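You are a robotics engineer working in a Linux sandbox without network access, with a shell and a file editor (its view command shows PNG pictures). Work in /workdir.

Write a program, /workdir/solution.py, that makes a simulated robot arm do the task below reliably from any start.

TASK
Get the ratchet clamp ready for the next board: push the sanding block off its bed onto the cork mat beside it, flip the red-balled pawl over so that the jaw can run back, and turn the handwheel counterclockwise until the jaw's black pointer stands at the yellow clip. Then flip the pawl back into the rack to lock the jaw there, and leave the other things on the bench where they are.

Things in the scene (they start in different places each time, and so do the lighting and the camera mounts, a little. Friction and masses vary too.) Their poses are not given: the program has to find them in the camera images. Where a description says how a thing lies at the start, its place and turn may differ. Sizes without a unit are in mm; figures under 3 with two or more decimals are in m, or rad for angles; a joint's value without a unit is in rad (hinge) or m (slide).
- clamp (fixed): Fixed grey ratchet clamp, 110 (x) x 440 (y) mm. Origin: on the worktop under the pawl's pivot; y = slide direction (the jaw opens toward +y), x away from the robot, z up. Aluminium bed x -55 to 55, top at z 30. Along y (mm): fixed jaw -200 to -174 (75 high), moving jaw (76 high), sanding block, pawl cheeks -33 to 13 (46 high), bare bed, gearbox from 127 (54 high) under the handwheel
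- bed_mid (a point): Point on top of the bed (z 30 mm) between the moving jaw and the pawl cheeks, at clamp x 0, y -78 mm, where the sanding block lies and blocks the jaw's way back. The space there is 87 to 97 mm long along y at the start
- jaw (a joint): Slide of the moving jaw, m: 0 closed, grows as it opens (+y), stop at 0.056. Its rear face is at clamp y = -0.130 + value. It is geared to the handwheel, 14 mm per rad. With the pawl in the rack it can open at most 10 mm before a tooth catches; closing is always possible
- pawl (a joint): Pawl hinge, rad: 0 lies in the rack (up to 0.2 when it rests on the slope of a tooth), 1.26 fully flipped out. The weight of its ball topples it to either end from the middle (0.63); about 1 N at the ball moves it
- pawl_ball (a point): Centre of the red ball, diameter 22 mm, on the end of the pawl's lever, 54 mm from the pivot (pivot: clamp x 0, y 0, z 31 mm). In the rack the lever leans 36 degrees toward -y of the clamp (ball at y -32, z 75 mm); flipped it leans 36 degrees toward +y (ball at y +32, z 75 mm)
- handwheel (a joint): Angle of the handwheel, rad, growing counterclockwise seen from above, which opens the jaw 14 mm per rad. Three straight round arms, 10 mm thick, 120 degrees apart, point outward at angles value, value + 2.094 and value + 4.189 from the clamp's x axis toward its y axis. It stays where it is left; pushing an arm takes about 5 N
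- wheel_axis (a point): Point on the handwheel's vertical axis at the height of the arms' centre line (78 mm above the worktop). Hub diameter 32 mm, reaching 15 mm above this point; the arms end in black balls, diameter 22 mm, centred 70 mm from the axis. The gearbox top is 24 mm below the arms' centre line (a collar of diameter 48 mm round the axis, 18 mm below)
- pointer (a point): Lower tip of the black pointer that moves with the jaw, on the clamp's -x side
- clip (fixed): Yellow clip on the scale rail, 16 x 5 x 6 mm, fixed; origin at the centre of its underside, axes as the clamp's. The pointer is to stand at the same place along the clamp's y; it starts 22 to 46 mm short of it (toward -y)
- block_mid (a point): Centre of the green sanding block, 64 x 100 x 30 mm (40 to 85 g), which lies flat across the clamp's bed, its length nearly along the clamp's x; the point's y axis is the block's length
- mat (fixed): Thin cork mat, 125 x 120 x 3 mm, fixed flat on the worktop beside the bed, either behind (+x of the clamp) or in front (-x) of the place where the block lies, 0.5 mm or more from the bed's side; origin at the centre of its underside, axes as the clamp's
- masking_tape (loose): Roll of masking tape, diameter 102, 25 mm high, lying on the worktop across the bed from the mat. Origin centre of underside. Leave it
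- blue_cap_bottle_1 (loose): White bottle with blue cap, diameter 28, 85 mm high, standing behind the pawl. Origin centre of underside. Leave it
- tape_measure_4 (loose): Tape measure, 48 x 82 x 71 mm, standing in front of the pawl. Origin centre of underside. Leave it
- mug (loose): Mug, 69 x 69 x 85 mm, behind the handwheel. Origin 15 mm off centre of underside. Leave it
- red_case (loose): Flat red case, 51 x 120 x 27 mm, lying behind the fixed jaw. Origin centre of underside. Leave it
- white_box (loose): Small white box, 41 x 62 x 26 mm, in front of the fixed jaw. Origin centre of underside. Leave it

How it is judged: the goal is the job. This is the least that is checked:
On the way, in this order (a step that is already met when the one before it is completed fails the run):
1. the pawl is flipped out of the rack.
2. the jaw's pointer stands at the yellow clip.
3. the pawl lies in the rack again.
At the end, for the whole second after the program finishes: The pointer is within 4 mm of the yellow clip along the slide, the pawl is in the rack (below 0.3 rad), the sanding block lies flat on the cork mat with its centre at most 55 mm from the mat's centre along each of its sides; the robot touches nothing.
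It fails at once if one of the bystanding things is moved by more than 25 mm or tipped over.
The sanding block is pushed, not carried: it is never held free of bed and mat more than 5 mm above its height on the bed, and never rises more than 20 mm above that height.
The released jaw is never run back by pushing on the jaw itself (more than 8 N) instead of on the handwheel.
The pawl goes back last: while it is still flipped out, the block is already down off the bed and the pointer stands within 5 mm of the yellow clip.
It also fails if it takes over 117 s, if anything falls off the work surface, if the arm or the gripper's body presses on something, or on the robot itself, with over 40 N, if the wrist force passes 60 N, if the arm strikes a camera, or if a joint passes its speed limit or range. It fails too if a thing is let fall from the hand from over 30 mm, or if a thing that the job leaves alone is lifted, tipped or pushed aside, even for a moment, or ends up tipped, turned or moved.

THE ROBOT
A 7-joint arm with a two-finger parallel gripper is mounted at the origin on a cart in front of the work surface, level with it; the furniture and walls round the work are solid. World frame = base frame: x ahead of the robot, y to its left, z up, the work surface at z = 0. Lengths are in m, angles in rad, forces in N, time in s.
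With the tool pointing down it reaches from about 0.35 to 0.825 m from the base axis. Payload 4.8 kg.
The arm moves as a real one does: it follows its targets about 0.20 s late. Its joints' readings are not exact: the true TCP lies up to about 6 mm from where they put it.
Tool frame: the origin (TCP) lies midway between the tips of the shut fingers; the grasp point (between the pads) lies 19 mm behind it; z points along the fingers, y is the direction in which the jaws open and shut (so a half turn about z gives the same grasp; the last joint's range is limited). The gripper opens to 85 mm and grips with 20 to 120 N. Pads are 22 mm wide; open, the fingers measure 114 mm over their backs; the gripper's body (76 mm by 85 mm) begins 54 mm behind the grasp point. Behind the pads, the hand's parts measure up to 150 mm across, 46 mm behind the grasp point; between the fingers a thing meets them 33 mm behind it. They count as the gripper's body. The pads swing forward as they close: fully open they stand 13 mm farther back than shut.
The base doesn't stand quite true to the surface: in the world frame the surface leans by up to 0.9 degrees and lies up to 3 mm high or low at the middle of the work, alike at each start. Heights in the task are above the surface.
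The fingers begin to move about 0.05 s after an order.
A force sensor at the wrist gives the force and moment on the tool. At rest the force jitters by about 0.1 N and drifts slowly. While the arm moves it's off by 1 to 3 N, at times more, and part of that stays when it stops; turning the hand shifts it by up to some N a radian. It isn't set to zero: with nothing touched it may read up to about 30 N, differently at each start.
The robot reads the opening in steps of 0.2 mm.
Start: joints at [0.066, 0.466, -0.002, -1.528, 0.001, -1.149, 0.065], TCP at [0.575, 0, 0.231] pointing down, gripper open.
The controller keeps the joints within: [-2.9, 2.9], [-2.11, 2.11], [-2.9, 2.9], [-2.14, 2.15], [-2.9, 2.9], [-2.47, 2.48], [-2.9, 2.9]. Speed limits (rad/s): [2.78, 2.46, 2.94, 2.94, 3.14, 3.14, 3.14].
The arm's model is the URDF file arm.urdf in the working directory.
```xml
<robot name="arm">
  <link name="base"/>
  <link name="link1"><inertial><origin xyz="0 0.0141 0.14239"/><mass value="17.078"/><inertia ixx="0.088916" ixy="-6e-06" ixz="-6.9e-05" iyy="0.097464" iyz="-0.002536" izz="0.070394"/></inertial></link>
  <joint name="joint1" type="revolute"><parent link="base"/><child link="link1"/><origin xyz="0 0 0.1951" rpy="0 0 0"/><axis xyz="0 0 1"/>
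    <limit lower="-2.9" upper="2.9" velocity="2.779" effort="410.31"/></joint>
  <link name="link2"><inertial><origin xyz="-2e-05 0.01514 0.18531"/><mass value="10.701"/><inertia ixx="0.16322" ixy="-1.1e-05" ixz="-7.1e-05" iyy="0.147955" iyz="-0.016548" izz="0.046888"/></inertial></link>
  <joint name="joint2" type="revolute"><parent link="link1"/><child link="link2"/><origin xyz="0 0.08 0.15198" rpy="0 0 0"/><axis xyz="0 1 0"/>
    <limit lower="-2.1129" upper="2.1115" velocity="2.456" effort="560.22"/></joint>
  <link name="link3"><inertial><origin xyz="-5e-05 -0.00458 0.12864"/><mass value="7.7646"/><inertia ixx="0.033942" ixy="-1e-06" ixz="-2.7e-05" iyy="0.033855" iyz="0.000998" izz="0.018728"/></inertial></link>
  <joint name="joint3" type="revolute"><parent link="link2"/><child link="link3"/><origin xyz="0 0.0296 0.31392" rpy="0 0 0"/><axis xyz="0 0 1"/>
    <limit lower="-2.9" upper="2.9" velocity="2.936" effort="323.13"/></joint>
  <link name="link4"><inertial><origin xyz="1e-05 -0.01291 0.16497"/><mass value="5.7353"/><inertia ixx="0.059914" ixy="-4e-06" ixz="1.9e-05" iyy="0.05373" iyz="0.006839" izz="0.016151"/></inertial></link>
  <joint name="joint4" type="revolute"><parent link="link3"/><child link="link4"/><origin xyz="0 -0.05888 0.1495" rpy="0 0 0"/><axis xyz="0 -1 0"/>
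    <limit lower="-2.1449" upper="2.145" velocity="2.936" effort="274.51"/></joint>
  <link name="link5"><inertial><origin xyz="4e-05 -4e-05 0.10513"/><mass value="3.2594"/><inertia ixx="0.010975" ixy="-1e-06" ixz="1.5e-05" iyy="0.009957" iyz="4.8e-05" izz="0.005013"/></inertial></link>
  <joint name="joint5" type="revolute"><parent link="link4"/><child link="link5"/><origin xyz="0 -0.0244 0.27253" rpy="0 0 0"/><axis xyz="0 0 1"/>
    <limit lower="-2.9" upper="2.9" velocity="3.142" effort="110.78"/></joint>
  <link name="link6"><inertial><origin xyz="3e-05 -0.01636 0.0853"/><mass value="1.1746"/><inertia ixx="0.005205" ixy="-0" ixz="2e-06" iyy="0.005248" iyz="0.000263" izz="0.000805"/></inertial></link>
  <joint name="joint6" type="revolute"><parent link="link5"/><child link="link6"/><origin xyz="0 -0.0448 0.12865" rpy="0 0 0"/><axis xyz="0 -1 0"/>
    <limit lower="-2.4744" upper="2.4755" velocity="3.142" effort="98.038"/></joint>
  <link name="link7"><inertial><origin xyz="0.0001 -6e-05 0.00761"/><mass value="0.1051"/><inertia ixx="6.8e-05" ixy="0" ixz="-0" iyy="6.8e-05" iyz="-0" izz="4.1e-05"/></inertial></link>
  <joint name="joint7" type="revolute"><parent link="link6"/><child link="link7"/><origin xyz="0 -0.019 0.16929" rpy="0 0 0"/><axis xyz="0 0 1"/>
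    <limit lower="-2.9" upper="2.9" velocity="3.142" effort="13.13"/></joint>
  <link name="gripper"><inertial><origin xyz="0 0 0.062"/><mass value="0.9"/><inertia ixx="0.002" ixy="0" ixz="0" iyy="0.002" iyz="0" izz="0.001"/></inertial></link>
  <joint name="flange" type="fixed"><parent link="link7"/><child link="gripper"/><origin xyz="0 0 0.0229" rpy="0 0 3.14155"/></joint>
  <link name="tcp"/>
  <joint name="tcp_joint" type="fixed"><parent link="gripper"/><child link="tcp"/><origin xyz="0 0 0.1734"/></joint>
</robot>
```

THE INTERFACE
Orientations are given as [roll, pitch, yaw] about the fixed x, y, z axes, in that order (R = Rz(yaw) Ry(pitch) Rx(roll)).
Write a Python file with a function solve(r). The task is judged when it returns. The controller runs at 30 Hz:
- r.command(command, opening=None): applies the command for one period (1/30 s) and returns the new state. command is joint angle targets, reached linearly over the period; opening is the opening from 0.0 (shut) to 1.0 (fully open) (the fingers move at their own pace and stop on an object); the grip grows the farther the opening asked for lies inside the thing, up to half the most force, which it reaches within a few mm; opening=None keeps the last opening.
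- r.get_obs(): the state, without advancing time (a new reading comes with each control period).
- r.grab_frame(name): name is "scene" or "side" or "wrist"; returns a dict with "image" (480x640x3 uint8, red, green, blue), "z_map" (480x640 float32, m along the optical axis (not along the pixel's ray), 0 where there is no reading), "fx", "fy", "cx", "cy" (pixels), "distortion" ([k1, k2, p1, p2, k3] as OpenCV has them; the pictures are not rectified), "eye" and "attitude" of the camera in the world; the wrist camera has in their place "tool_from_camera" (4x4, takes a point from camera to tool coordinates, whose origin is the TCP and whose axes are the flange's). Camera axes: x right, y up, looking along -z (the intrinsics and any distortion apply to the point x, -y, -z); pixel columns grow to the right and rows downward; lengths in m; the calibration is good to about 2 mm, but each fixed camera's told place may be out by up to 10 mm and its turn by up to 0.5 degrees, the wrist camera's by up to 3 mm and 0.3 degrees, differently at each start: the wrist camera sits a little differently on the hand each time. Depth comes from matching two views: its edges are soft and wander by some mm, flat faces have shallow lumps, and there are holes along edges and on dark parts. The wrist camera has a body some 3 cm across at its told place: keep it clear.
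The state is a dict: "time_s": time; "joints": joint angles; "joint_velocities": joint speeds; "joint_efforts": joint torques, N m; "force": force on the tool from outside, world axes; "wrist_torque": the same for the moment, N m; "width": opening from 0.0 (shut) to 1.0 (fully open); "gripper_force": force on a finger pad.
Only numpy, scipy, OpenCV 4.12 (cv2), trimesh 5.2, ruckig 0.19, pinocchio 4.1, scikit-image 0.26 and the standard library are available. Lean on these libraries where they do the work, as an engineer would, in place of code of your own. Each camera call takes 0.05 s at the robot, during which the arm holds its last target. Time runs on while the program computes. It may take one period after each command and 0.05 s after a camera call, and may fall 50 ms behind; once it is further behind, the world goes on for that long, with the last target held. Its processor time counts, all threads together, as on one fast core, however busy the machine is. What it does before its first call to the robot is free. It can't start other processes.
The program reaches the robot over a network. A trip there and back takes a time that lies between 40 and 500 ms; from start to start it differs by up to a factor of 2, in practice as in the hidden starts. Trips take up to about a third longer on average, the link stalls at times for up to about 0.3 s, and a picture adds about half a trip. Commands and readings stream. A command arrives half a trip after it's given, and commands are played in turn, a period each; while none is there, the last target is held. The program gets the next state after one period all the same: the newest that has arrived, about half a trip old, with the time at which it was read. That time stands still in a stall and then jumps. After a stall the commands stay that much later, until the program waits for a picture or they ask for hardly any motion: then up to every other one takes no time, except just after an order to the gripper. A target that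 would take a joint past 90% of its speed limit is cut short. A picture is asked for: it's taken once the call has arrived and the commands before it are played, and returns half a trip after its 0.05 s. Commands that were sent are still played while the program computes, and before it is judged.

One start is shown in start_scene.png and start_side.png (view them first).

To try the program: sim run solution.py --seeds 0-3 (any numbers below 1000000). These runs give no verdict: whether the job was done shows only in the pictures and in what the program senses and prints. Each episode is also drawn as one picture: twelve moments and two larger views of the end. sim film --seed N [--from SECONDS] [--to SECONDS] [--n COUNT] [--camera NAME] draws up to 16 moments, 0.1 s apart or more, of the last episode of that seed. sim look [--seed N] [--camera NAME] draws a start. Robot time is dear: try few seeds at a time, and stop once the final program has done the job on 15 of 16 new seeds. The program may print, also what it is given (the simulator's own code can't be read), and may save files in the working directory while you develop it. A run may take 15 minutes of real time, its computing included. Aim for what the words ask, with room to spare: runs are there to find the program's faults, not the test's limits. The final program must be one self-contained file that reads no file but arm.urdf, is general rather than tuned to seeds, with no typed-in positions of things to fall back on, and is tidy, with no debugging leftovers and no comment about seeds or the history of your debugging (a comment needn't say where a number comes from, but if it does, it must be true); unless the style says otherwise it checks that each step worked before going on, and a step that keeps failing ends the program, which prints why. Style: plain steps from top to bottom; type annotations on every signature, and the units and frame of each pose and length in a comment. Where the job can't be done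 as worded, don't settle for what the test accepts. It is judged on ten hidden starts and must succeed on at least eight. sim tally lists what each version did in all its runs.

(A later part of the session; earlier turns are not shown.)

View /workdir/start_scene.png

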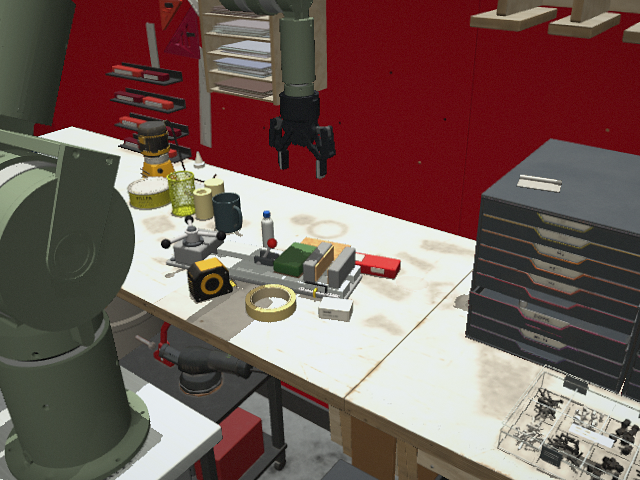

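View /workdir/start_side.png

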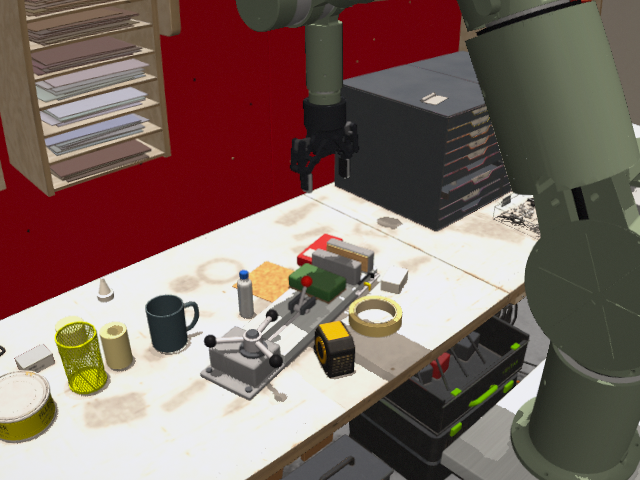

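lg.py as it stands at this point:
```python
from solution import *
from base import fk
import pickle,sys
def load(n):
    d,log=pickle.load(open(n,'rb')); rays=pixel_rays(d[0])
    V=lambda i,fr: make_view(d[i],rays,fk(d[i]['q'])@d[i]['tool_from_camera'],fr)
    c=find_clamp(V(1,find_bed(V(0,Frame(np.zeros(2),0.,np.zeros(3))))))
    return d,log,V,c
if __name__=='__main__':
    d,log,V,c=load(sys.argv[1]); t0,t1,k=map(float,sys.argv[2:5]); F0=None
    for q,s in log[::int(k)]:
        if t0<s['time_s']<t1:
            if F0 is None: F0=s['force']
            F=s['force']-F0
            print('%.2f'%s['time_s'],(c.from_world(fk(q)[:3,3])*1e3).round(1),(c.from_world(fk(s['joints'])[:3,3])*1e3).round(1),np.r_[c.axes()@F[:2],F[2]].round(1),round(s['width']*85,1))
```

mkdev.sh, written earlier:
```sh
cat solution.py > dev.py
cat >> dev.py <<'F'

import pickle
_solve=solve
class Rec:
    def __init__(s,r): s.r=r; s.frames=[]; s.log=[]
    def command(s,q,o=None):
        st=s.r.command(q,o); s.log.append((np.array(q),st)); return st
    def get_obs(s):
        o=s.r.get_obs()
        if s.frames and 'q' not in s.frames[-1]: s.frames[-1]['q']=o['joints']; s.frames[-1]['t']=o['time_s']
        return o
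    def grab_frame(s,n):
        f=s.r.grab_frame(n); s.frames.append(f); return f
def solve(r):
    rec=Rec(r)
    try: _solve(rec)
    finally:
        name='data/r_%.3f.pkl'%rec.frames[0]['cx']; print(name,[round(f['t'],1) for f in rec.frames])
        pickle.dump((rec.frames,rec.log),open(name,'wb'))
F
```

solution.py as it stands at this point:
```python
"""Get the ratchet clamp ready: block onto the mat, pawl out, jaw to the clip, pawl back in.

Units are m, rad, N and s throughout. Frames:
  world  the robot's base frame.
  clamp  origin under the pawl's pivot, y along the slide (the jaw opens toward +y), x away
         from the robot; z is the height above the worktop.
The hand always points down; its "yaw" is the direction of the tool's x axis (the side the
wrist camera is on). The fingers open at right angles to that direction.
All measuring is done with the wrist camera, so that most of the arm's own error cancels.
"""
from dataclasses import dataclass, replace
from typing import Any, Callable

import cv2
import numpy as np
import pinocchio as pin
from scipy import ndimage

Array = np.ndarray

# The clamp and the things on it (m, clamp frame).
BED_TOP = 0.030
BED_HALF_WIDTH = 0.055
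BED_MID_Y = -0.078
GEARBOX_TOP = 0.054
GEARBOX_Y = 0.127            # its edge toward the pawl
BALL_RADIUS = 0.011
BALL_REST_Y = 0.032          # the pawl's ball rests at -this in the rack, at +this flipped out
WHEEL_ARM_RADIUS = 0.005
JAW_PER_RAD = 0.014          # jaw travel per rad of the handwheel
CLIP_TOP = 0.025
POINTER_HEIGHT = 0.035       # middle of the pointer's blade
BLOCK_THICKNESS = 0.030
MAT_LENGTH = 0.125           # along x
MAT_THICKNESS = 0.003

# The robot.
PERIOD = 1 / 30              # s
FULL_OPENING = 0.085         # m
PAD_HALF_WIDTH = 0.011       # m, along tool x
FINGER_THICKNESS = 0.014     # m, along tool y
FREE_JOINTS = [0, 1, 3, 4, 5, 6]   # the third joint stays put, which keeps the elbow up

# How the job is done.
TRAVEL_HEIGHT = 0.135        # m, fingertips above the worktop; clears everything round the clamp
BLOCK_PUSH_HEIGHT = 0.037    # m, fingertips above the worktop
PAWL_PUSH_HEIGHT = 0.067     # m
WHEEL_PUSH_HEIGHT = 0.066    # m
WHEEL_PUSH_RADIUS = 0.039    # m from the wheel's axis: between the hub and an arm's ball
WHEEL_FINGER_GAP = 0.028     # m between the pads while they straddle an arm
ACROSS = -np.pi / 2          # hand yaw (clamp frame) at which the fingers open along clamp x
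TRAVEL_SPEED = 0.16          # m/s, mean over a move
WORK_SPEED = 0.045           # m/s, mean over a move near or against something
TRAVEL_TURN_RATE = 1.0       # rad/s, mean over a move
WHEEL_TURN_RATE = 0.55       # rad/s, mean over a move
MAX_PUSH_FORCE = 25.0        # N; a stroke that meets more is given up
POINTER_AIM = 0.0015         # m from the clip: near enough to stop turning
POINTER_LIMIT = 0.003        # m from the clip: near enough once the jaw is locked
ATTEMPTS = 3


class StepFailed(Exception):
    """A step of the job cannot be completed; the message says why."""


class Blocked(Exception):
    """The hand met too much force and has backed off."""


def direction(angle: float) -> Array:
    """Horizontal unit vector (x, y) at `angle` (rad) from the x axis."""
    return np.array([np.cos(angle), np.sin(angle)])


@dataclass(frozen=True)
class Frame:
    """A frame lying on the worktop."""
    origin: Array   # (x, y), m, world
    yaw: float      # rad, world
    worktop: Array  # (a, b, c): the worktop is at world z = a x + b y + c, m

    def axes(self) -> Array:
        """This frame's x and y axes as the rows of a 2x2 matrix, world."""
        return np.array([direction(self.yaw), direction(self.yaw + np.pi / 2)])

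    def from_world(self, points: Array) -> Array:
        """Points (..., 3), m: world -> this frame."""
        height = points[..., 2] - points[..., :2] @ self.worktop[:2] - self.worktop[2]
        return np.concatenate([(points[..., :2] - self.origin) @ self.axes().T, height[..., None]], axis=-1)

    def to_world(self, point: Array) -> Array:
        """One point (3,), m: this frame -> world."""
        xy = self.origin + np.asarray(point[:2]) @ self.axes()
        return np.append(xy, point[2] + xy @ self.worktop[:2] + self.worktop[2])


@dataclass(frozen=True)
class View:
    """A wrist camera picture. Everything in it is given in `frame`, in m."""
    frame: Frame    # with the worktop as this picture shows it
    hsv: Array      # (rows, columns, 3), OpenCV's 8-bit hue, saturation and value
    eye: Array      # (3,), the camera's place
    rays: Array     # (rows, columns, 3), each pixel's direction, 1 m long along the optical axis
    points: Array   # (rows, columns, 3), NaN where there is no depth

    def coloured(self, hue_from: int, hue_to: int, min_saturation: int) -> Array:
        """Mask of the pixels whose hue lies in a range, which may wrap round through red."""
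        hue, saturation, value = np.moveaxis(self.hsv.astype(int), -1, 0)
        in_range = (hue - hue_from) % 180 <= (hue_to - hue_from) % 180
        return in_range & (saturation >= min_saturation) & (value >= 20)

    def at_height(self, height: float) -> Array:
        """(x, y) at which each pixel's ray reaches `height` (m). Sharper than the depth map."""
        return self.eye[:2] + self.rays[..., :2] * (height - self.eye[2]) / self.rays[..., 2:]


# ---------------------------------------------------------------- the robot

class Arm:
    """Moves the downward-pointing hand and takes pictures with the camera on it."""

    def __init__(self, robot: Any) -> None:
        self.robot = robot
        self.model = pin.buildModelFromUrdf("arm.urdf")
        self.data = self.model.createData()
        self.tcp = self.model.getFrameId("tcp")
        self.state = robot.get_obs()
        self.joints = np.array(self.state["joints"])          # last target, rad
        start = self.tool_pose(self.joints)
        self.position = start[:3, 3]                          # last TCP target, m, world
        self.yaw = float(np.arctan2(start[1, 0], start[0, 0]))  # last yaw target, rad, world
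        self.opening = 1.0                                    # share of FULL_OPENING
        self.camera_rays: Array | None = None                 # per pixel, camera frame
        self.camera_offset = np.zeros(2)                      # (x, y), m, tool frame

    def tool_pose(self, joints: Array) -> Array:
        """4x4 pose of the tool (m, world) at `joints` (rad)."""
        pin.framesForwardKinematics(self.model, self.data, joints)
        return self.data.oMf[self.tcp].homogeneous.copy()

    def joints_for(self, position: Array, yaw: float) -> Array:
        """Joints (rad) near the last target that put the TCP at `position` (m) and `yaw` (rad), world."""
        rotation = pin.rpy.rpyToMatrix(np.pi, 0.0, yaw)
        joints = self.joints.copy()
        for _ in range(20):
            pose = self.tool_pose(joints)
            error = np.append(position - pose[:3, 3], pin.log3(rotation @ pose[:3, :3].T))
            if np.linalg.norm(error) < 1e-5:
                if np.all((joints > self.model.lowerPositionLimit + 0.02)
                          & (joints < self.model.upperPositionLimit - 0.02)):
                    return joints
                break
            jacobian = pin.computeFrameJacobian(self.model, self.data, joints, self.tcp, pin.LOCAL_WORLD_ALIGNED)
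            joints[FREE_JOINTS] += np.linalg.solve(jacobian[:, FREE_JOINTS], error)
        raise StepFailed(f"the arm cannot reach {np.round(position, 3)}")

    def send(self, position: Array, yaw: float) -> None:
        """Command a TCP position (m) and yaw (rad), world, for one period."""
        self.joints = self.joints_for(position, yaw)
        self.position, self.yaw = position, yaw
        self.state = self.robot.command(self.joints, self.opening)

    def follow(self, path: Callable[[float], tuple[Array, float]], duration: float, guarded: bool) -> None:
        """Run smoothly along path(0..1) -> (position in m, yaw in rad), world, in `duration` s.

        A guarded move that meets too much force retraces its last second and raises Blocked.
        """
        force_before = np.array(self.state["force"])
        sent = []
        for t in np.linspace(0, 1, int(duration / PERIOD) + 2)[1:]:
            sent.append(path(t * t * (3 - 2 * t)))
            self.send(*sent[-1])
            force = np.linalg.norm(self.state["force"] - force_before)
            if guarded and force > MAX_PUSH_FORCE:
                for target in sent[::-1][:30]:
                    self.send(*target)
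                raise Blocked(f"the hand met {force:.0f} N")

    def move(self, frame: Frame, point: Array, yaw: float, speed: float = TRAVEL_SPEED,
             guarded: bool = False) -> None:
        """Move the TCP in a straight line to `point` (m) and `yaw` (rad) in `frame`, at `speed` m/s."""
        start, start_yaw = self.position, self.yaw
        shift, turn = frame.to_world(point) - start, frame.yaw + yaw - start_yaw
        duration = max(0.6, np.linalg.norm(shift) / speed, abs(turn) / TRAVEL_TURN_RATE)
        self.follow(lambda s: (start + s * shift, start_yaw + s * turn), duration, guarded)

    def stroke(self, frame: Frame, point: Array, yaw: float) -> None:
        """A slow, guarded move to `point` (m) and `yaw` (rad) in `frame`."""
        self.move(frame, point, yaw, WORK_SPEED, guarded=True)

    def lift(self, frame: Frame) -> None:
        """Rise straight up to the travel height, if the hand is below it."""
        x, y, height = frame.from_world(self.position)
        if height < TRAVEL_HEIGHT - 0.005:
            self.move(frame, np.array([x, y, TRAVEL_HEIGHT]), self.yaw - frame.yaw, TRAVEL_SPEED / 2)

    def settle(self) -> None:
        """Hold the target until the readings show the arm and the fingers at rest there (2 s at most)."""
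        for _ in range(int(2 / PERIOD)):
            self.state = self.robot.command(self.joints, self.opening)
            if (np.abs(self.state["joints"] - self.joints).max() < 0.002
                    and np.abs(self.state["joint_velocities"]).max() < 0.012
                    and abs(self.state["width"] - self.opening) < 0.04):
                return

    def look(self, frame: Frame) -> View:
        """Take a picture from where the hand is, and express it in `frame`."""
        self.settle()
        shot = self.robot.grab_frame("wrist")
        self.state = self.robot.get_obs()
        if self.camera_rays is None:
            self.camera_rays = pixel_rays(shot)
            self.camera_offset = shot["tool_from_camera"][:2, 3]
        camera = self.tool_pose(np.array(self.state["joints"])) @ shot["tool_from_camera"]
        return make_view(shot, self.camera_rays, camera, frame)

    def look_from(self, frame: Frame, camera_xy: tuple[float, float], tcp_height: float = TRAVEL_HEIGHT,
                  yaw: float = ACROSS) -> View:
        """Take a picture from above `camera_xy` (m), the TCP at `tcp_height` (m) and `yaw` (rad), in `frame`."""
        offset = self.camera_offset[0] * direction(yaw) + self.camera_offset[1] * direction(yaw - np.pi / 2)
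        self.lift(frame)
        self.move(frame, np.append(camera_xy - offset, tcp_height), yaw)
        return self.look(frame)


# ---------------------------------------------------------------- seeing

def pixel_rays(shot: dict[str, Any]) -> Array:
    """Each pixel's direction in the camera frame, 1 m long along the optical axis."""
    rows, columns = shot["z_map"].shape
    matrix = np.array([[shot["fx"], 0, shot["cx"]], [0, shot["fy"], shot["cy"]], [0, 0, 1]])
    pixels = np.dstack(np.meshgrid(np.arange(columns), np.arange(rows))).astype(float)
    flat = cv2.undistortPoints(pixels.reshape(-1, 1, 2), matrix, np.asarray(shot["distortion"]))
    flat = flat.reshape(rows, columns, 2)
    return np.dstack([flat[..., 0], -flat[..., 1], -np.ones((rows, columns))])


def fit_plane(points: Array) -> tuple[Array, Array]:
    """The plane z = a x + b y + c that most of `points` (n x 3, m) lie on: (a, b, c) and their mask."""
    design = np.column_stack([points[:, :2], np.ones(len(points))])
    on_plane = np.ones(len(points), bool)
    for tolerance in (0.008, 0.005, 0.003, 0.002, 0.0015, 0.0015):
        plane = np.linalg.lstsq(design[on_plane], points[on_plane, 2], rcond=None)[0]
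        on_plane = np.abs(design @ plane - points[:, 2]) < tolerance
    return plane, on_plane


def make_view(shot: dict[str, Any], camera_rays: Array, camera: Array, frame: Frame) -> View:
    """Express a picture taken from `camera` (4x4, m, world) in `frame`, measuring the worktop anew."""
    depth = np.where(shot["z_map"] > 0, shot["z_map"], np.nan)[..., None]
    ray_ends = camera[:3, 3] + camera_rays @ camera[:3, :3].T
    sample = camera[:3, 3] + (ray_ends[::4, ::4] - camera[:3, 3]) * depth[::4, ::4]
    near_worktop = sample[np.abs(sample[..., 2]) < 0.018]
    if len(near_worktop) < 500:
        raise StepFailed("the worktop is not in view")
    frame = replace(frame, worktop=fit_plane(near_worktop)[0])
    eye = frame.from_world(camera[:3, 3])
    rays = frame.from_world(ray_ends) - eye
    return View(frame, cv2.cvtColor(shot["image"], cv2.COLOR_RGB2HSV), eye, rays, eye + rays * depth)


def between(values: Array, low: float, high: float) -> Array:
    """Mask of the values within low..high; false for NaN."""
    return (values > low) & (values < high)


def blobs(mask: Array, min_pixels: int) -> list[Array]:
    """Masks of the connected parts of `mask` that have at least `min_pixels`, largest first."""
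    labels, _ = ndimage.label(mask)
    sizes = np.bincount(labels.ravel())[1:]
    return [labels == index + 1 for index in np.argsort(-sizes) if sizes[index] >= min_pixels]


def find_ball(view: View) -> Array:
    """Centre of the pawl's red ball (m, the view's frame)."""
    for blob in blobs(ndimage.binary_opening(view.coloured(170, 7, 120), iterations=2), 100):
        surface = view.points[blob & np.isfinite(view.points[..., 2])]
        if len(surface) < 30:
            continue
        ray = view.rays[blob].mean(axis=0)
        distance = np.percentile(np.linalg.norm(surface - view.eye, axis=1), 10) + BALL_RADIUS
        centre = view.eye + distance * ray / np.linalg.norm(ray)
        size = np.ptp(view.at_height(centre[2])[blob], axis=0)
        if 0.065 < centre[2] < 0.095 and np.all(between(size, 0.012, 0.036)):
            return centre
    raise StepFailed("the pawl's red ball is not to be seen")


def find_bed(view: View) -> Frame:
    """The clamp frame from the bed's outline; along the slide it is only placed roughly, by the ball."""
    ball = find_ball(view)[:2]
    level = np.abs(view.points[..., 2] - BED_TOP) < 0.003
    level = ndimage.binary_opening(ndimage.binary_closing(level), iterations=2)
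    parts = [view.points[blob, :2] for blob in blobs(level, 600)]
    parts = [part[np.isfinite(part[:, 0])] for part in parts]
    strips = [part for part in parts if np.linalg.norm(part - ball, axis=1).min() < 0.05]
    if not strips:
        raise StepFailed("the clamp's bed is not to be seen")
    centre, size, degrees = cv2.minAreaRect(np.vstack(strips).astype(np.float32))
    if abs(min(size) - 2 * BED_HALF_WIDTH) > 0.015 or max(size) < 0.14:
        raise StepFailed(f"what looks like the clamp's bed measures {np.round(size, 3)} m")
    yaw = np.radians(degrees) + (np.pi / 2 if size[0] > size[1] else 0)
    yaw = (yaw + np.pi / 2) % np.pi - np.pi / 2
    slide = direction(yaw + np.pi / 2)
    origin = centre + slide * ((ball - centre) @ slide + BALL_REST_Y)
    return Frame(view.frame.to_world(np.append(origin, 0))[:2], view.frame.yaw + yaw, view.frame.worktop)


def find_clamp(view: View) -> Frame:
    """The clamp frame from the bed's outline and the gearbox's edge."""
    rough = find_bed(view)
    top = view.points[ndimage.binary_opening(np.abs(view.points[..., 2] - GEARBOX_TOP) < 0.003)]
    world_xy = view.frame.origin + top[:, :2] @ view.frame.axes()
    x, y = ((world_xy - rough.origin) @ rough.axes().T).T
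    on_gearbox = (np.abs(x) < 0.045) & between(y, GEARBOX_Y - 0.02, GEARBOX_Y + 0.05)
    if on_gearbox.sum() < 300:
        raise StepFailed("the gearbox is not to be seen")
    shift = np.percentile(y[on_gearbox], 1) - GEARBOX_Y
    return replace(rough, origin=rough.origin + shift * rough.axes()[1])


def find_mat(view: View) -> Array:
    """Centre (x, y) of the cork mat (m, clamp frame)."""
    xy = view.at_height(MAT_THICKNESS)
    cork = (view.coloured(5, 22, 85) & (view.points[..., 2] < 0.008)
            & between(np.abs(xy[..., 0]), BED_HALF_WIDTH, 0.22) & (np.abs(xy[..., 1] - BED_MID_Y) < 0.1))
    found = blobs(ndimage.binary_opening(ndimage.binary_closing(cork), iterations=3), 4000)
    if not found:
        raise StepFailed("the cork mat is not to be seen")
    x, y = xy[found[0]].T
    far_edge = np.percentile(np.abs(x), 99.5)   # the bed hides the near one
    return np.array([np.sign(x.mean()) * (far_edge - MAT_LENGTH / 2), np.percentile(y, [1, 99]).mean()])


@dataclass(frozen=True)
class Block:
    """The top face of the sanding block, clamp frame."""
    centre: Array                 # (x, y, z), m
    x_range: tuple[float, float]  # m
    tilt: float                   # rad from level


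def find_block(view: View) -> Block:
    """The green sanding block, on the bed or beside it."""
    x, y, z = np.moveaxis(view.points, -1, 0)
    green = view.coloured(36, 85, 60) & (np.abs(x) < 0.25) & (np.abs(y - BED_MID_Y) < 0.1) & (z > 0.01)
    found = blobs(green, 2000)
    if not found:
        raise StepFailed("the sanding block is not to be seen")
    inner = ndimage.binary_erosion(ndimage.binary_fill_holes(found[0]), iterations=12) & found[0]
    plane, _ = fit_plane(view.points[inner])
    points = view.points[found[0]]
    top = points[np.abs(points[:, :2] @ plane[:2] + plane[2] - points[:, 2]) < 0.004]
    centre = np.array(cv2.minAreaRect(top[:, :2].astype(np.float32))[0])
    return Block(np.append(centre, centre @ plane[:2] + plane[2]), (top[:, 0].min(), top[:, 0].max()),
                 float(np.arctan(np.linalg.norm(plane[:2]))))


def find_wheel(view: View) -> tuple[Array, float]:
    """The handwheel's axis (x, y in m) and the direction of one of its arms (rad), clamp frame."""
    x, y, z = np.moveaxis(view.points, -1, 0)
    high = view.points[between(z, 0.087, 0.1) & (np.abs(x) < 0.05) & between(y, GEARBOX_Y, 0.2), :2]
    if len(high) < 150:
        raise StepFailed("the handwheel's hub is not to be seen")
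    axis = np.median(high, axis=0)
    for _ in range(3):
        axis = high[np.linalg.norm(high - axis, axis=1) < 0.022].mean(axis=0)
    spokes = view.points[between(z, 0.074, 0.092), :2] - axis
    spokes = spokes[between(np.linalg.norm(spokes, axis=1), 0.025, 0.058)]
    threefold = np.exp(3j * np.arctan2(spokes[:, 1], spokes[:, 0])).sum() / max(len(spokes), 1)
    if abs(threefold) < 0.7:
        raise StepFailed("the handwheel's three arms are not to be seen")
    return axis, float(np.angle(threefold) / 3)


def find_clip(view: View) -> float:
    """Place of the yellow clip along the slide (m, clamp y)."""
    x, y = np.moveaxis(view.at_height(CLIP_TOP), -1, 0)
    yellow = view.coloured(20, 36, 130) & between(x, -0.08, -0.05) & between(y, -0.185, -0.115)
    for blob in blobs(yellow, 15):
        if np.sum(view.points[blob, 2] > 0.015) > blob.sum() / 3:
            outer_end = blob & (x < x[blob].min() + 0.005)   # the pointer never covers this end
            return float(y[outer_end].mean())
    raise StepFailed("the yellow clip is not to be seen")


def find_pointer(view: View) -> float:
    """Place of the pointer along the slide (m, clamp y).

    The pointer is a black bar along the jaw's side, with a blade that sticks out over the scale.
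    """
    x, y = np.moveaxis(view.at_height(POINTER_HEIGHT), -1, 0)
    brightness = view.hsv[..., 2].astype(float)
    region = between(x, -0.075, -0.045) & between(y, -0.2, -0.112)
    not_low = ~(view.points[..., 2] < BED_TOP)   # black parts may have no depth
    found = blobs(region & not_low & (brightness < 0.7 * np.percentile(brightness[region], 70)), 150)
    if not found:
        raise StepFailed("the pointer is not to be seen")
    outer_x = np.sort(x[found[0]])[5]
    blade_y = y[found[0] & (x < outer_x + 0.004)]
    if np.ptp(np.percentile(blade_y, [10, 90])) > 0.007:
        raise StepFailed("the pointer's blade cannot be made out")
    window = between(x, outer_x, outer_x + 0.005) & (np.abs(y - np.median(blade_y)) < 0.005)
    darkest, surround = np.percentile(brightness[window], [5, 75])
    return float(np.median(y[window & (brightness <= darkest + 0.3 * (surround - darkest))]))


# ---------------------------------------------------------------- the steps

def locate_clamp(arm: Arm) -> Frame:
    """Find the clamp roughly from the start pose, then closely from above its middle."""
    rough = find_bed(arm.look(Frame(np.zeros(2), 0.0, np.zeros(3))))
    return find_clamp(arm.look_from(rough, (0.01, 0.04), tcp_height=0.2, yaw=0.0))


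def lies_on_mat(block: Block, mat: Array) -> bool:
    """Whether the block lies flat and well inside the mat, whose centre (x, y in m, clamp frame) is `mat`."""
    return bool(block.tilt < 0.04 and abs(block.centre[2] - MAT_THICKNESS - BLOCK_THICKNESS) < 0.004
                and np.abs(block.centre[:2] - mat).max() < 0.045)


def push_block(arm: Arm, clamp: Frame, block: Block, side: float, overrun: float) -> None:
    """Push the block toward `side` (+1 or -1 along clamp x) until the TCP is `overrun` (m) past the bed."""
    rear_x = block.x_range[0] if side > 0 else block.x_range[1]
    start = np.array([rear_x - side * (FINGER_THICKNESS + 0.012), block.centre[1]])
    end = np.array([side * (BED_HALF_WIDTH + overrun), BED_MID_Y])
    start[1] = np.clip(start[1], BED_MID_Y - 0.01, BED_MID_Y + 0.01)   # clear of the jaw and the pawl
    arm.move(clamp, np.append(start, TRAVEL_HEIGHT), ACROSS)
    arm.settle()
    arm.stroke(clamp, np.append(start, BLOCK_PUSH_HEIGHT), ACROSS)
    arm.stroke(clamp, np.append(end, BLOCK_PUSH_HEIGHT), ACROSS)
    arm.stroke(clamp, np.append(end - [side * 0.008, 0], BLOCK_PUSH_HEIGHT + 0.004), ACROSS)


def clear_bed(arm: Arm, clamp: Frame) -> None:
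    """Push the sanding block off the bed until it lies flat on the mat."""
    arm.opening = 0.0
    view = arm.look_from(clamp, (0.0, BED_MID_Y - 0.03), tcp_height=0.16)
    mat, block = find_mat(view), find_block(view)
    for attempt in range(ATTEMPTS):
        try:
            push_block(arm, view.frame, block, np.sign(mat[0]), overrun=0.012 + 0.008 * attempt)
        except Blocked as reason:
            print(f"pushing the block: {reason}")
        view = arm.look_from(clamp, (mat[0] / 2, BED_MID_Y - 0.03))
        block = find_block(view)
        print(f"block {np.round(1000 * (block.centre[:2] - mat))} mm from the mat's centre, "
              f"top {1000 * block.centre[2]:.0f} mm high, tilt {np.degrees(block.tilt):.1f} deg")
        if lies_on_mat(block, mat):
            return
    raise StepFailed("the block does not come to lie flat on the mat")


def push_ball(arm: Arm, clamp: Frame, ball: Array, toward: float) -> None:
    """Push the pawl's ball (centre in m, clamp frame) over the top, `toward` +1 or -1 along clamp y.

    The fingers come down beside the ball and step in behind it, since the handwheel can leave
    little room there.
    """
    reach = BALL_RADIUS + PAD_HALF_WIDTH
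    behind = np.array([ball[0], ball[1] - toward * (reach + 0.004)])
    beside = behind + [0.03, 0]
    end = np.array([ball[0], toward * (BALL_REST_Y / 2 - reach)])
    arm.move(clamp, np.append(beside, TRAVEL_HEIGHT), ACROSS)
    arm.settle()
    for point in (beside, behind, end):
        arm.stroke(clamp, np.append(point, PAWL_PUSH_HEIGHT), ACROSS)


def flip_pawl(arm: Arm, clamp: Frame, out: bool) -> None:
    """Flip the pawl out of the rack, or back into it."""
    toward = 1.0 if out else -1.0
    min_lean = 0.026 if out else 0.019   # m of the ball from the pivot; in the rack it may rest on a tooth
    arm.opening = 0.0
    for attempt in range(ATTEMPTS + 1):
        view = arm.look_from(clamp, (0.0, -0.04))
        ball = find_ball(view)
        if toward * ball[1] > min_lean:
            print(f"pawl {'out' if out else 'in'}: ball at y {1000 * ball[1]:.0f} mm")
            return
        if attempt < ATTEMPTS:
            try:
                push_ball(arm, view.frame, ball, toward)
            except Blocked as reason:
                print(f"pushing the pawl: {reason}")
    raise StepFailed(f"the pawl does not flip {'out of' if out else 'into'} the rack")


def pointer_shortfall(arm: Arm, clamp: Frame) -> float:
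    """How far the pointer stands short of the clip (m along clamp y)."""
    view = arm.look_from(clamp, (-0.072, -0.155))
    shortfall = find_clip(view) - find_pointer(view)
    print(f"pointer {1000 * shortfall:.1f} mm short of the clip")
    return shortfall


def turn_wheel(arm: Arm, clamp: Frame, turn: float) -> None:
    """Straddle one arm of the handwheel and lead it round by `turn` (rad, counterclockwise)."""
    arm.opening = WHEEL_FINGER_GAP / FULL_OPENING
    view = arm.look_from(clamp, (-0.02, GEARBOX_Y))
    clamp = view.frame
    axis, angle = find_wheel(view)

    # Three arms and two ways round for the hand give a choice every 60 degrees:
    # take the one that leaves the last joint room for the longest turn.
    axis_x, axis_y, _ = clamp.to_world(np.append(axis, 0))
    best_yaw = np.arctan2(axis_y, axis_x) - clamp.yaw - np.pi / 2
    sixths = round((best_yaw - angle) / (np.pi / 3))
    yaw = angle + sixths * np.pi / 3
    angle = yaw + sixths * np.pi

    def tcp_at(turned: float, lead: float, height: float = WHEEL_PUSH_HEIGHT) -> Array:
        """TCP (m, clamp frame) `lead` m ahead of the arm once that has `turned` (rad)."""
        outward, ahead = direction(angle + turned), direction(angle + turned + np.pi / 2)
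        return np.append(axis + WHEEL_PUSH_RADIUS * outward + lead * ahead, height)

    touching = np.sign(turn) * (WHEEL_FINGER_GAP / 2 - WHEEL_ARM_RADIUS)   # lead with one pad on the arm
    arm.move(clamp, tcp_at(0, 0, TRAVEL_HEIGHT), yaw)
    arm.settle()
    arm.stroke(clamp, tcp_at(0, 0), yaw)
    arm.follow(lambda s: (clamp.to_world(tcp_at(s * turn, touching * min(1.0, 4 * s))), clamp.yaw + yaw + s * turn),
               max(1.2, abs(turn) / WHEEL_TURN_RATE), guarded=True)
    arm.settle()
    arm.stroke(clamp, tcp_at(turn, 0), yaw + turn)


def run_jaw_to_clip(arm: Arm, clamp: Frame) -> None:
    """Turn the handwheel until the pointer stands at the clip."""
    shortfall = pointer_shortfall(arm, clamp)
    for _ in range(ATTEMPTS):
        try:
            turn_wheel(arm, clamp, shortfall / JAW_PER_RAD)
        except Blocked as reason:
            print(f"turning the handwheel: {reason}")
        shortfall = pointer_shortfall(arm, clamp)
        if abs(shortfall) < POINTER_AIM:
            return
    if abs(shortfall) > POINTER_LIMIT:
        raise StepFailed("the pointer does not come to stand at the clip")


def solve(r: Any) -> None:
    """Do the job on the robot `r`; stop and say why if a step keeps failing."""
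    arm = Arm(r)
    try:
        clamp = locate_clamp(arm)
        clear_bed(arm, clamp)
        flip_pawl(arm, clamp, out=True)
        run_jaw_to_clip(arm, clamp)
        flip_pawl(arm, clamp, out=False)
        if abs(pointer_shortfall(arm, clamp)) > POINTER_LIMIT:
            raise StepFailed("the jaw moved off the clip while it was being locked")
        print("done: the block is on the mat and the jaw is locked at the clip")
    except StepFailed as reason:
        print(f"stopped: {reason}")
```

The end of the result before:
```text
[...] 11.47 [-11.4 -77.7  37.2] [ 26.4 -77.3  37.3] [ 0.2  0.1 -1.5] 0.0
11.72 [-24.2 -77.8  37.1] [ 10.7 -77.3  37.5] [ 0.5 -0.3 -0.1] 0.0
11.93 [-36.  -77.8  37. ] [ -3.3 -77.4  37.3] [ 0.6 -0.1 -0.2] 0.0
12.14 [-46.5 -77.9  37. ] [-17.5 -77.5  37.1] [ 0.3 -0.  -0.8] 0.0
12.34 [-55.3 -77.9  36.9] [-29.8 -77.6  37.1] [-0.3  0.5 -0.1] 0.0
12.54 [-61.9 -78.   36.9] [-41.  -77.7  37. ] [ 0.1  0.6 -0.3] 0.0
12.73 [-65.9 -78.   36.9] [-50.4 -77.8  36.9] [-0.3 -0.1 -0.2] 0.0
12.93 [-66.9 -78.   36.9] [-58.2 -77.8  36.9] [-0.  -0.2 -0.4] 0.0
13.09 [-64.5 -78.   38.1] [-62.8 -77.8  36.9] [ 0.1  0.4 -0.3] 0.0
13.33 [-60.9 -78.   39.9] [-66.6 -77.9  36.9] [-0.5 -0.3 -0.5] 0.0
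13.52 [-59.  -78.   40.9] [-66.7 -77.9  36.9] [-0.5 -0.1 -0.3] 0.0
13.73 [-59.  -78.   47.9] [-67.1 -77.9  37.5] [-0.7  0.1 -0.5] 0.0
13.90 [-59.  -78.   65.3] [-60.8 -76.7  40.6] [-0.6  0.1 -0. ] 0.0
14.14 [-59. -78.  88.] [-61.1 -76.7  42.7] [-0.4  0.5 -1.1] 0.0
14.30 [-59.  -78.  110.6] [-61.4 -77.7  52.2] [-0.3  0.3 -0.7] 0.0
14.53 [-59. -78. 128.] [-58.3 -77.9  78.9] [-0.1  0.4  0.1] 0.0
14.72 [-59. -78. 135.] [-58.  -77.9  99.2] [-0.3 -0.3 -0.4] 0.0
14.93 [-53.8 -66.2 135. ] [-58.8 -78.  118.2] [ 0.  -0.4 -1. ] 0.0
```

```bash
cd /workdir; python - <<'E'
from lg import *
d,log,V,c=load('data/r_314.552.pkl')
a=find_wheel(V(7,c)); b=find_wheel(V(9,c)); print(a,b,(b[1]-a[1])%(2*np.pi/3)+2*np.pi/3, 40.6/14, 37.9/14)
E
python - <<'E'
s=open('solution.py').read()
s=s.replace('''PAWL_PUSH_HEIGHT = 0.067     # m
''','''PAWL_START_HEIGHT = 0.057    # m, behind the resting ball
PAWL_END_HEIGHT = 0.076      # m, as the ball goes over the top
''')
a=s.index('    The fingers come down beside'); b=s.index('def flip_pawl')
s=s[:a]+'''    The fingers come down beside the ball and step in behind it, since the handwheel can leave
    little room there. They rise as they start to push: on a level push their friction would
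    hold the ball down and jam the lever.
    """
    reach = BALL_RADIUS + PAD_HALF_WIDTH
    x, behind_y = ball[0], ball[1] - toward * (reach + 0.004)
    arm.move(clamp, np.array([x + 0.032, behind_y, TRAVEL_HEIGHT]), ACROSS)
    arm.settle()
    arm.stroke(clamp, np.array([x + 0.032, behind_y, PAWL_START_HEIGHT]), ACROSS)
    arm.stroke(clamp, np.array([x, behind_y, PAWL_START_HEIGHT]), ACROSS)
    arm.settle()
    arm.move(clamp, np.array([x, behind_y + toward * 0.018, PAWL_END_HEIGHT]), ACROSS, WORK_SPEED / 2, guarded=True)
    arm.stroke(clamp, np.array([x, toward * (BALL_REST_Y / 2 - reach), PAWL_END_HEIGHT]), ACROSS)


'''+s[b:]
s=s.replace("abs(block.centre[2] - MAT_THICKNESS - BLOCK_THICKNESS) < 0.004","block.centre[2] < MAT_THICKNESS + BLOCK_THICKNESS + 0.003")
s=s.replace("arm.stroke(clamp, np.append(start, BLOCK_PUSH_HEIGHT), ACROSS)","arm.stroke(clamp, np.append(start, BLOCK_PUSH_HEIGHT + 0.005), ACROSS)   # the hand dips as it sets off")
open('solution.py','w').write(s)
E
sh mkdev.sh; sim run dev.py --seeds 1-2
```

```text
(array([-0.02256797,  0.16636263]), 0.2387442307347958) (array([-0.02266606,  0.16626028]), 0.9186216419207107) 2.77427251357911 2.9 2.707142857142857
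seed 1: ran (70.8 s, 0.91 s of it while the program computed)
  peaks (forces smoothed over 0.04 s; joint_speed as a share of its limit): {'wrist_N': 7.54, 'joint_speed': 0.4}
  printed:
    block [-10.   1.] mm from the mat's centre, top 30 mm high, tilt 0.1 deg
    pawl out: ball at y 30 mm
    pointer 28.4 mm short of the clip
    pointer 2.0 mm short of the clip
    pointer -0.5 mm short of the clip
    pawl in: ball at y -27 mm
    pointer -0.8 mm short of the clip
    done: the block is on the mat and the jaw is locked at the clip
    data/r_60517.pkl [0.3, 2.3, 5.2, 15.5, 17.5, 26.5, 28.5, 31.3, 45.1, 48.0, 56.8, 58.7, 67.3, 69.2]
seed 2: ran (47.22 s, 0.52 s of it while the program computed)
  peaks (forces smoothed over 0.04 s; joint_speed as a share of its limit): {'wrist_N': 41.35, 'joint_speed': 0.41}
  printed:
    block [10. -7.] mm from the mat's centre, top 30 mm high, tilt 0.1 deg
    pushing the pawl: the hand met 27 N
    pushing the pawl: the hand met 39 N
    pushing the pawl: the hand met 26 N
    stopped: the pawl does not flip out of the rack
    data/r_86025.pkl [0.3, 2.1, 5.0, 16.0, 18.0, 26.9, 36.4, 45.7]
seed 1 drawn, picture: /workdir/pics/film_7_1.png
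seed 2 drawn, picture: /workdir/pics/film_7_2.png
2 run
```

```bash
cd /workdir; python lg.py data/r_86025.pkl 21.5 25.5 2; echo; python lg.py data/r_60517.pkl 21.5 25 2; python - <<'E'
from lg import *
d,log,V,c=load('data/r_86025.pkl')
for i in range(2,8):
    try: print(find_ball(V(i,c)), V(i,c).frame.worktop)
    except Exception as e: print(e)
cv2.imwrite('m.png',np.hstack([d[i]['image'][...,::-1] for i in (4,5,7)]))
E
sim film --seed 2 --from 22 --to 24.5 --n 12 --camera wrist
```

View /workdir/m.png

```text
21.52 [ 10.9 -54.4  56. ] [ 30.6 -54.5  56. ] [0. 0. 0.] 0.0
21.59 [  6.8 -54.4  56. ] [ 29.5 -54.6  54.9] [ 0.1 -0.5  0. ] 0.0
21.66 [  3.4 -54.4  56. ] [ 26.8 -54.9  53.1] [-0.2 -0.1  0.3] 0.0
21.73 [  0.8 -54.4  56. ] [ 22.4 -55.4  51.5] [-0.3 -0.2  0.3] 0.0
21.80 [ -0.6 -54.4  56. ] [ 18.3 -55.9  51.3] [ 0.2 -0.4 -1. ] 0.0
21.86 [ -0.8 -54.4  56. ] [ 15.  -56.3  52.3] [ 0.5 -0.8 -0.4] 0.0
21.92 [ -0.8 -54.4  56. ] [ 12.1 -56.7  53.8] [ 0.5 -0.5  0.2] 0.0
21.98 [ -0.8 -54.4  56. ] [  9.1 -57.   55.8] [ 0.2 -0.9 -0.3] 0.0
22.04 [ -0.8 -54.4  56. ] [  6.7 -56.8  57.2] [-0.2 -0.5 -0.1] 0.0
22.12 [ -0.8 -54.4  56. ] [  3.8 -56.1  58.1] [-0.1 -0.   0.4] 0.0
22.18 [ -0.8 -54.4  56. ] [  1.7 -55.4  58.1] [-0.5  0.3  0.3] 0.0
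22.26 [ -0.8 -54.4  56. ] [  0.2 -54.9  57.4] [-0.1 -0.3 -0.3] 0.0
22.33 [ -0.8 -54.4  56. ] [ -0.1 -54.5  57.1] [ 0.3 -1.2  0.7] 0.0
22.38 [ -0.8 -54.3  56.2] [ -0.1 -54.4  57.1] [-0.2 -2.5  1.4] 0.0
22.44 [ -0.8 -53.8  56.7] [ -0.  -54.4  57.1] [-0.6 -3.1  1.8] -0.0
22.51 [ -0.8 -53.1  57.4] [ -0.  -54.4  57.1] [-1.  -3.1  2. ] -0.0
22.59 [ -0.8 -52.2  58.4] [  0.  -54.3  57.1] [-1.1 -3.4  2.2] -0.0
22.66 [ -0.8 -51.   59.6] [  0.  -54.3  57.1] [-1.3 -3.8  2.5] -0.0
22.73 [ -0.8 -49.8  60.9] [  0.  -54.2  57.1] [-1.5 -4.6  3.6] -0.0
22.79 [ -0.8 -48.4  62.4] [  0.  -54.1  57.1] [-1.6 -6.6  5.4] -0.0
22.87 [ -0.8 -46.9  63.9] [  0.  -53.8  57.2] [ -1.6 -10.9  10.1] -0.0
22.93 [ -0.8 -45.4  65.5] [ -0.  -53.5  57.2] [ -1.5 -15.   14.2] -0.0
23.00 [ -0.8 -43.9  67.1] [ -0.  -53.4  57.3] [ -1.2 -17.2  16.6] -0.0
23.04 [ -0.8 -42.5  68.6] [ -0.1 -53.1  57.4] [ -0.8 -20.4  20. ] -0.0
23.13 [ -0.8 -43.2  67.9] [ -0.3 -52.4  58. ] [  3.8 -22.2  22.4] 0.0
23.19 [ -0.8 -44.7  66.3] [ -0.5 -51.4  58.8] [  7.  -21.5  22.2] 0.0
23.27 [ -0.8 -46.2  64.7] [ -1.7 -49.4  60. ] [ 0.7 -1.7  0.7] 0.0
23.32 [ -0.8 -47.7  63.2] [ -2.6 -47.7  60.9] [ 0.4 -0.6 -0.3] 0.0
23.38 [ -0.8 -49.1  61.7] [ -3.7 -46.3  62. ] [ 0.2  0.1 -0.2] 0.0
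23.47 [ -0.8 -50.4  60.3] [ -4.5 -44.9  63.8] [-0.2 -0.6 -0.3] 0.0
23.53 [ -0.8 -51.6  59. ] [ -4.3 -44.6  64.9] [-0.1 -0.5 -0.2] 0.0
23.60 [ -0.8 -52.7  57.9] [ -4.1 -44.6  65.4] [-0.4 -0.5 -0. ] 0.0
23.64 [ -0.8 -53.5  57. ] [ -4.1 -44.6  65.3] [-0.2 -0.7 -0.3] 0.0
23.69 [ -0.8 -54.1  56.4] [ -3.8 -44.2  65.4] [-0.8 -0.5  0.3] -0.0
23.78 [ -0.8 -54.4  56.1] [ -2.9 -44.7  65.6] [-0.9 -0.3  0.4] -0.0
23.86 [ -0.8 -54.4  57.1] [ -1.2 -46.5  65. ] [ 0.2 -0.3  0.4] -0.0
23.93 [ -0.8 -54.4  59.9] [ -0.4 -48.5  63.5] [-0.7 -0.9 -0.2] -0.0
24.00 [ -0.8 -54.4  64.3] [ -0.2 -50.7  61.3] [-1.1 -3.5  2.6] -0.0
24.03 [ -0.8 -54.4  69.9] [ -0.2 -51.6  60.3] [-1.  -5.8  5. ] -0.0
24.07 [ -0.8 -54.4  76.5] [ -0.2 -52.6  59.1] [ -0.6 -10.1   9.7] -0.0
24.19 [ -0.8 -54.4  83.8] [ -0.2 -54.4  57. ] [ 0.5 -4.5  4.6] -0.0
24.23 [ -0.8 -54.4  91.6] [ -0.3 -54.5  56.8] [ 0.6 -1.3  1.2] 0.0
24.31 [ -0.8 -54.4  99.5] [ -0.2 -54.5  56.8] [ 0.4 -1.3  0.8] 0.0
24.38 [ -0.8 -54.4 107.2] [ -0.2 -54.5  57. ] [ 0.9 -0.6 -0.7] 0.0
24.46 [ -0.8 -54.4 114.5] [ -3.  -54.8  59.6] [-0.2 -0.4 -0.6] 0.0
24.53 [ -0.8 -54.4 121.2] [ -4.4 -55.   65.5] [-0.5 -0.7 -0.2] 0.0
24.60 [ -0.8 -54.4 126.8] [ -3.5 -54.9  73.7] [ 0.   0.  -0.7] 0.0
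24.67 [ -0.8 -54.4 131.2] [ -1.8 -54.6  83.5] [ 0.  -1.1 -0.9] 0.0
24.72 [ -0.8 -54.4 134. ] [ -0.6 -54.5  91. ] [-0.2 -1.  -1.1] 0.0
24.80 [ -0.8 -54.4 135. ] [  0.5 -54.3 102.7] [ 0.   0.2 -0.7] 0.0
24.86 [ -0.2 -51.5 135. ] [  0.7 -54.2 109.8] [ 0.  -0.2  0.3] 0.0
24.91 [  1.7 -43.6 135. ] [  0.6 -54.  115.1] [-0.3  0.4 -0.2] 0.0
24.98 [  4.3 -32.1 135. ] [  0.4 -53.8 121.1] [-0.4  0.5 -0.2] 0.0
25.05 [  7.5 -18.3 135. ] [ 1.000e-01 -5.380e+01  1.266e+02] [-0.6  0.1 -0.9] 0.0
25.06 [ 10.9  -3.5 135. ] [  0.  -53.9 127.1] [-0.6  0.  -0.5] 0.0
25.19 [ 14.2  11.  135. ] [ -0.2 -53.9 133. ] [ 0.2  0.1 -0.6] 0.0
25.26 [ 17.2  23.8 135. ] [-1.000e-01 -5.400e+01  1.342e+02] [-0.  -0.9 -0.8] 0.0
25.32 [ 19.4  33.6 135. ] [  0.7 -51.4 135.4] [-0.8 -1.1 -1.4] 0.0
25.38 [ 20.7  39.2 135. ] [  2.4 -46.8 136.9] [-0.7 -1.2 -0.3] 0.0
25.45 [ 20.9  39.9 135. ] [  4.3 -39.9 138.2] [-0.6 -1.3 -1.1] 0.0

21.52 [ 10.4 -53.2  56.1] [ 32.4 -53.1  56.4] [0. 0. 0.] 0.0
21.62 [  6.6 -53.2  56.1] [ 30.2 -52.6  54.5] [-0.1 -0.8 -0.2] 0.0
21.69 [  3.6 -53.2  56.1] [ 26.9 -52.   52.5] [0.4 0.1 0.3] 0.0
21.70 [  1.5 -53.2  56.1] [ 26.4 -51.9  52.3] [ 0.2 -0.1  0.2] 0.0
21.77 [  0.8 -53.2  56.1] [ 22.2 -51.7  51.3] [ 0.5 -0.5 -0.1] 0.0
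21.88 [  0.8 -53.2  56.1] [ 15.3 -52.1  52.7] [-0.4 -0.5 -0.2] 0.0
21.96 [  0.8 -53.2  56.1] [ 11.6 -52.5  54.9] [-0.2 -0.2 -0.5] 0.0
22.02 [  0.8 -53.2  56.1] [  8.6 -52.9  56.7] [ 0.1 -0.4 -0.1] 0.0
22.09 [  0.8 -53.2  56.1] [  5.9 -53.1  57.8] [ 0.4 -0.1  0.3] 0.0
22.16 [  0.8 -53.2  56.1] [  3.7 -53.1  58.2] [ 0.2 -0.2 -0.1] 0.0
22.22 [  0.8 -53.2  56.1] [  2.3 -53.1  58. ] [ 0.1 -0.3  0.2] 0.0
22.29 [  0.8 -53.2  56.1] [  1.6 -53.1  57.5] [ 0.2 -0.5  0.2] 0.0
22.37 [  0.8 -53.   56.2] [  1.7 -53.1  57.4] [ 0.1 -0.2  0.1] 0.0
22.43 [  0.8 -52.6  56.7] [  1.8 -53.1  57.4] [ 0.2 -0.4  0. ] 0.0
22.46 [  0.8 -51.8  57.5] [  1.8 -53.2  57.4] [ 0.2 -0.5  0.1] 0.0
22.53 [  0.8 -50.9  58.5] [  1.8 -53.2  57.4] [ 0.1 -0.2  0.1] 0.0
22.63 [  0.8 -49.8  59.7] [  1.9 -53.2  57.4] [ 0.1 -0.3  0.1] 0.0
22.68 [  0.8 -48.5  61. ] [  1.8 -53.2  57.4] [ 0.2 -0.3  0.2] 0.0
22.75 [  0.8 -47.1  62.4] [  1.8 -53.2  57.4] [ 0.4 -0.4  0.3] 0.0
22.82 [  0.8 -45.7  64. ] [  1.3 -53.   57.2] [ 0.2 -0.5  0.3] 0.0
22.88 [  0.8 -44.2  65.6] [  0.8 -52.9  56.9] [ 0.3 -0.   0.3] 0.0
22.96 [  0.8 -42.7  67.1] [  0.5 -52.9  56.8] [0.3 0.  0.4] 0.0
23.03 [  0.8 -41.2  68.7] [  0.4 -52.9  56.8] [ 0.1 -0.1  0.1] 0.0
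23.08 [  0.8 -39.8  70.1] [  0.5 -52.5  56.8] [ 0.6  0.2 -0.1] 0.0
23.12 [  0.8 -38.6  71.5] [  0.2 -51.9  57. ] [ 0.5 -0.9 -0.3] -0.0
23.23 [  0.8 -37.5  72.6] [ -0.3 -48.5  59.6] [ 0.3 -0.8 -0.5] 0.0
23.27 [  0.8 -36.5  73.6] [ -0.1 -47.4  60.8] [ 0.1 -0.4 -0.6] 0.0
23.33 [  0.8 -35.8  74.4] [  0.4 -45.3  63.5] [-0.6 -0.2 -0.1] 0.0
23.42 [  0.8 -35.3  74.9] [  1.1 -43.   66.8] [ 0.2 -0.2 -0.3] 0.0
23.48 [  0.8 -35.2  75. ] [  1.4 -41.6  68.8] [ 0.3 -0.5 -0.2] 0.0
23.56 [  0.8 -34.4  75. ] [  1.5 -39.7  71. ] [-0.  -0.1 -0.4] 0.0
23.63 [  0.8 -32.1  75. ] [  1.4 -38.3  72.2] [-0.1 -0.5 -0.3] 0.0
23.68 [  0.8 -28.9  75. ] [  1.2 -37.4  72.8] [ 0.4 -0.3 -0.4] 0.0
23.74 [  0.8 -24.9  75. ] [  1.  -36.6  73.4] [ 0.  -0.6 -0.3] 0.0
23.78 [  0.8 -20.6  75. ] [  0.9 -36.1  73.7] [ 0.3 -0.6 -0.2] 0.0
23.88 [  0.8 -16.3  75. ] [  0.8 -35.2  74.4] [ 0.3 -0.5 -0.3] 0.0
23.94 [  0.8 -12.3  75. ] [  0.8 -34.6  74.6] [ 0.5 -0.7 -0.4] 0.0
24.02 [ 0.8 -9.  75. ] [  0.6 -32.9  74.7] [ 0.4 -0.5 -0.1] 0.0
24.08 [ 0.8 -6.8 75. ] [  0.4 -30.7  74.6] [-0.1 -0.9 -0.3] 0.0
24.15 [ 0.8 -6.  75. ] [ -0.  -27.6  74.6] [-0.2 -0.2  0.6] 0.0
24.22 [ 0.8 -6.  76.3] [ -0.5 -23.9  74.6] [-0.1 -0.1  0.2] 0.0
24.29 [ 0.8 -6.  79.8] [ -0.9 -19.2  74.8] [ 0.6 -0.5  0.2] 0.0
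24.37 [ 0.8 -6.  85.1] [ -1.2 -14.5  75. ] [-0.3 -0.1 -0.5] 0.0
24.40 [ 0.8 -6.  91.7] [ -0.9 -12.7  75.1] [ 0.  -0.  -0.6] 0.0
24.47 [ 0.8 -6.  99.2] [-0.2 -9.8 75.3] [ 0.2 -0.5 -0.1] 0.0
24.57 [  0.8  -6.  106.9] [ 0.1 -6.9 75.4] [ 0.  -0.2 -0.2] 0.0
24.63 [  0.8  -6.  114.6] [ 0.4 -6.3 75.9] [ 0.2 -0.2 -0.5] 0.0
24.69 [  0.8  -6.  121.7] [ 0.9 -6.3 76.9] [ 0.2  0.1 -0.5] 0.0
24.77 [  0.8  -6.  127.7] [-0.4 -6.1 79.8] [ 1.  -0.7 -1.1] 0.0
24.82 [  0.8  -6.  132.2] [-2.7 -5.8 83.6] [ 0.1  0.1 -0.8] 0.0
24.90 [  0.8  -6.  134.7] [-4.7 -5.5 90.5] [ 0.1 -0.3 -1.4] 0.0
24.97 [  0.9  -5.6 135. ] [-3.9 -5.6 98.9] [-0.1 -0.8 -1.4] 0.0
[-0.00038633 -0.02853352  0.07315379] [ 0.00900122  0.01503121 -0.00924905]
[-0.00048587 -0.02862245  0.07306887] [ 0.00923825  0.01501944 -0.0089508 ]
[-0.00082326 -0.02843671  0.07294997] [ 0.00901006  0.01553909 -0.00952749]
[-0.00078825 -0.02842012  0.07306372] [ 0.0089523   0.01550184 -0.00949149]
[-0.0008206  -0.0281432   0.07294853] [ 0.00898543  0.01578728 -0.00951676]
[-0.00079489 -0.02845643  0.07299003] [ 0.0088682   0.01541098 -0.00943941]
picture: /workdir/pics/part_1_2.png
```

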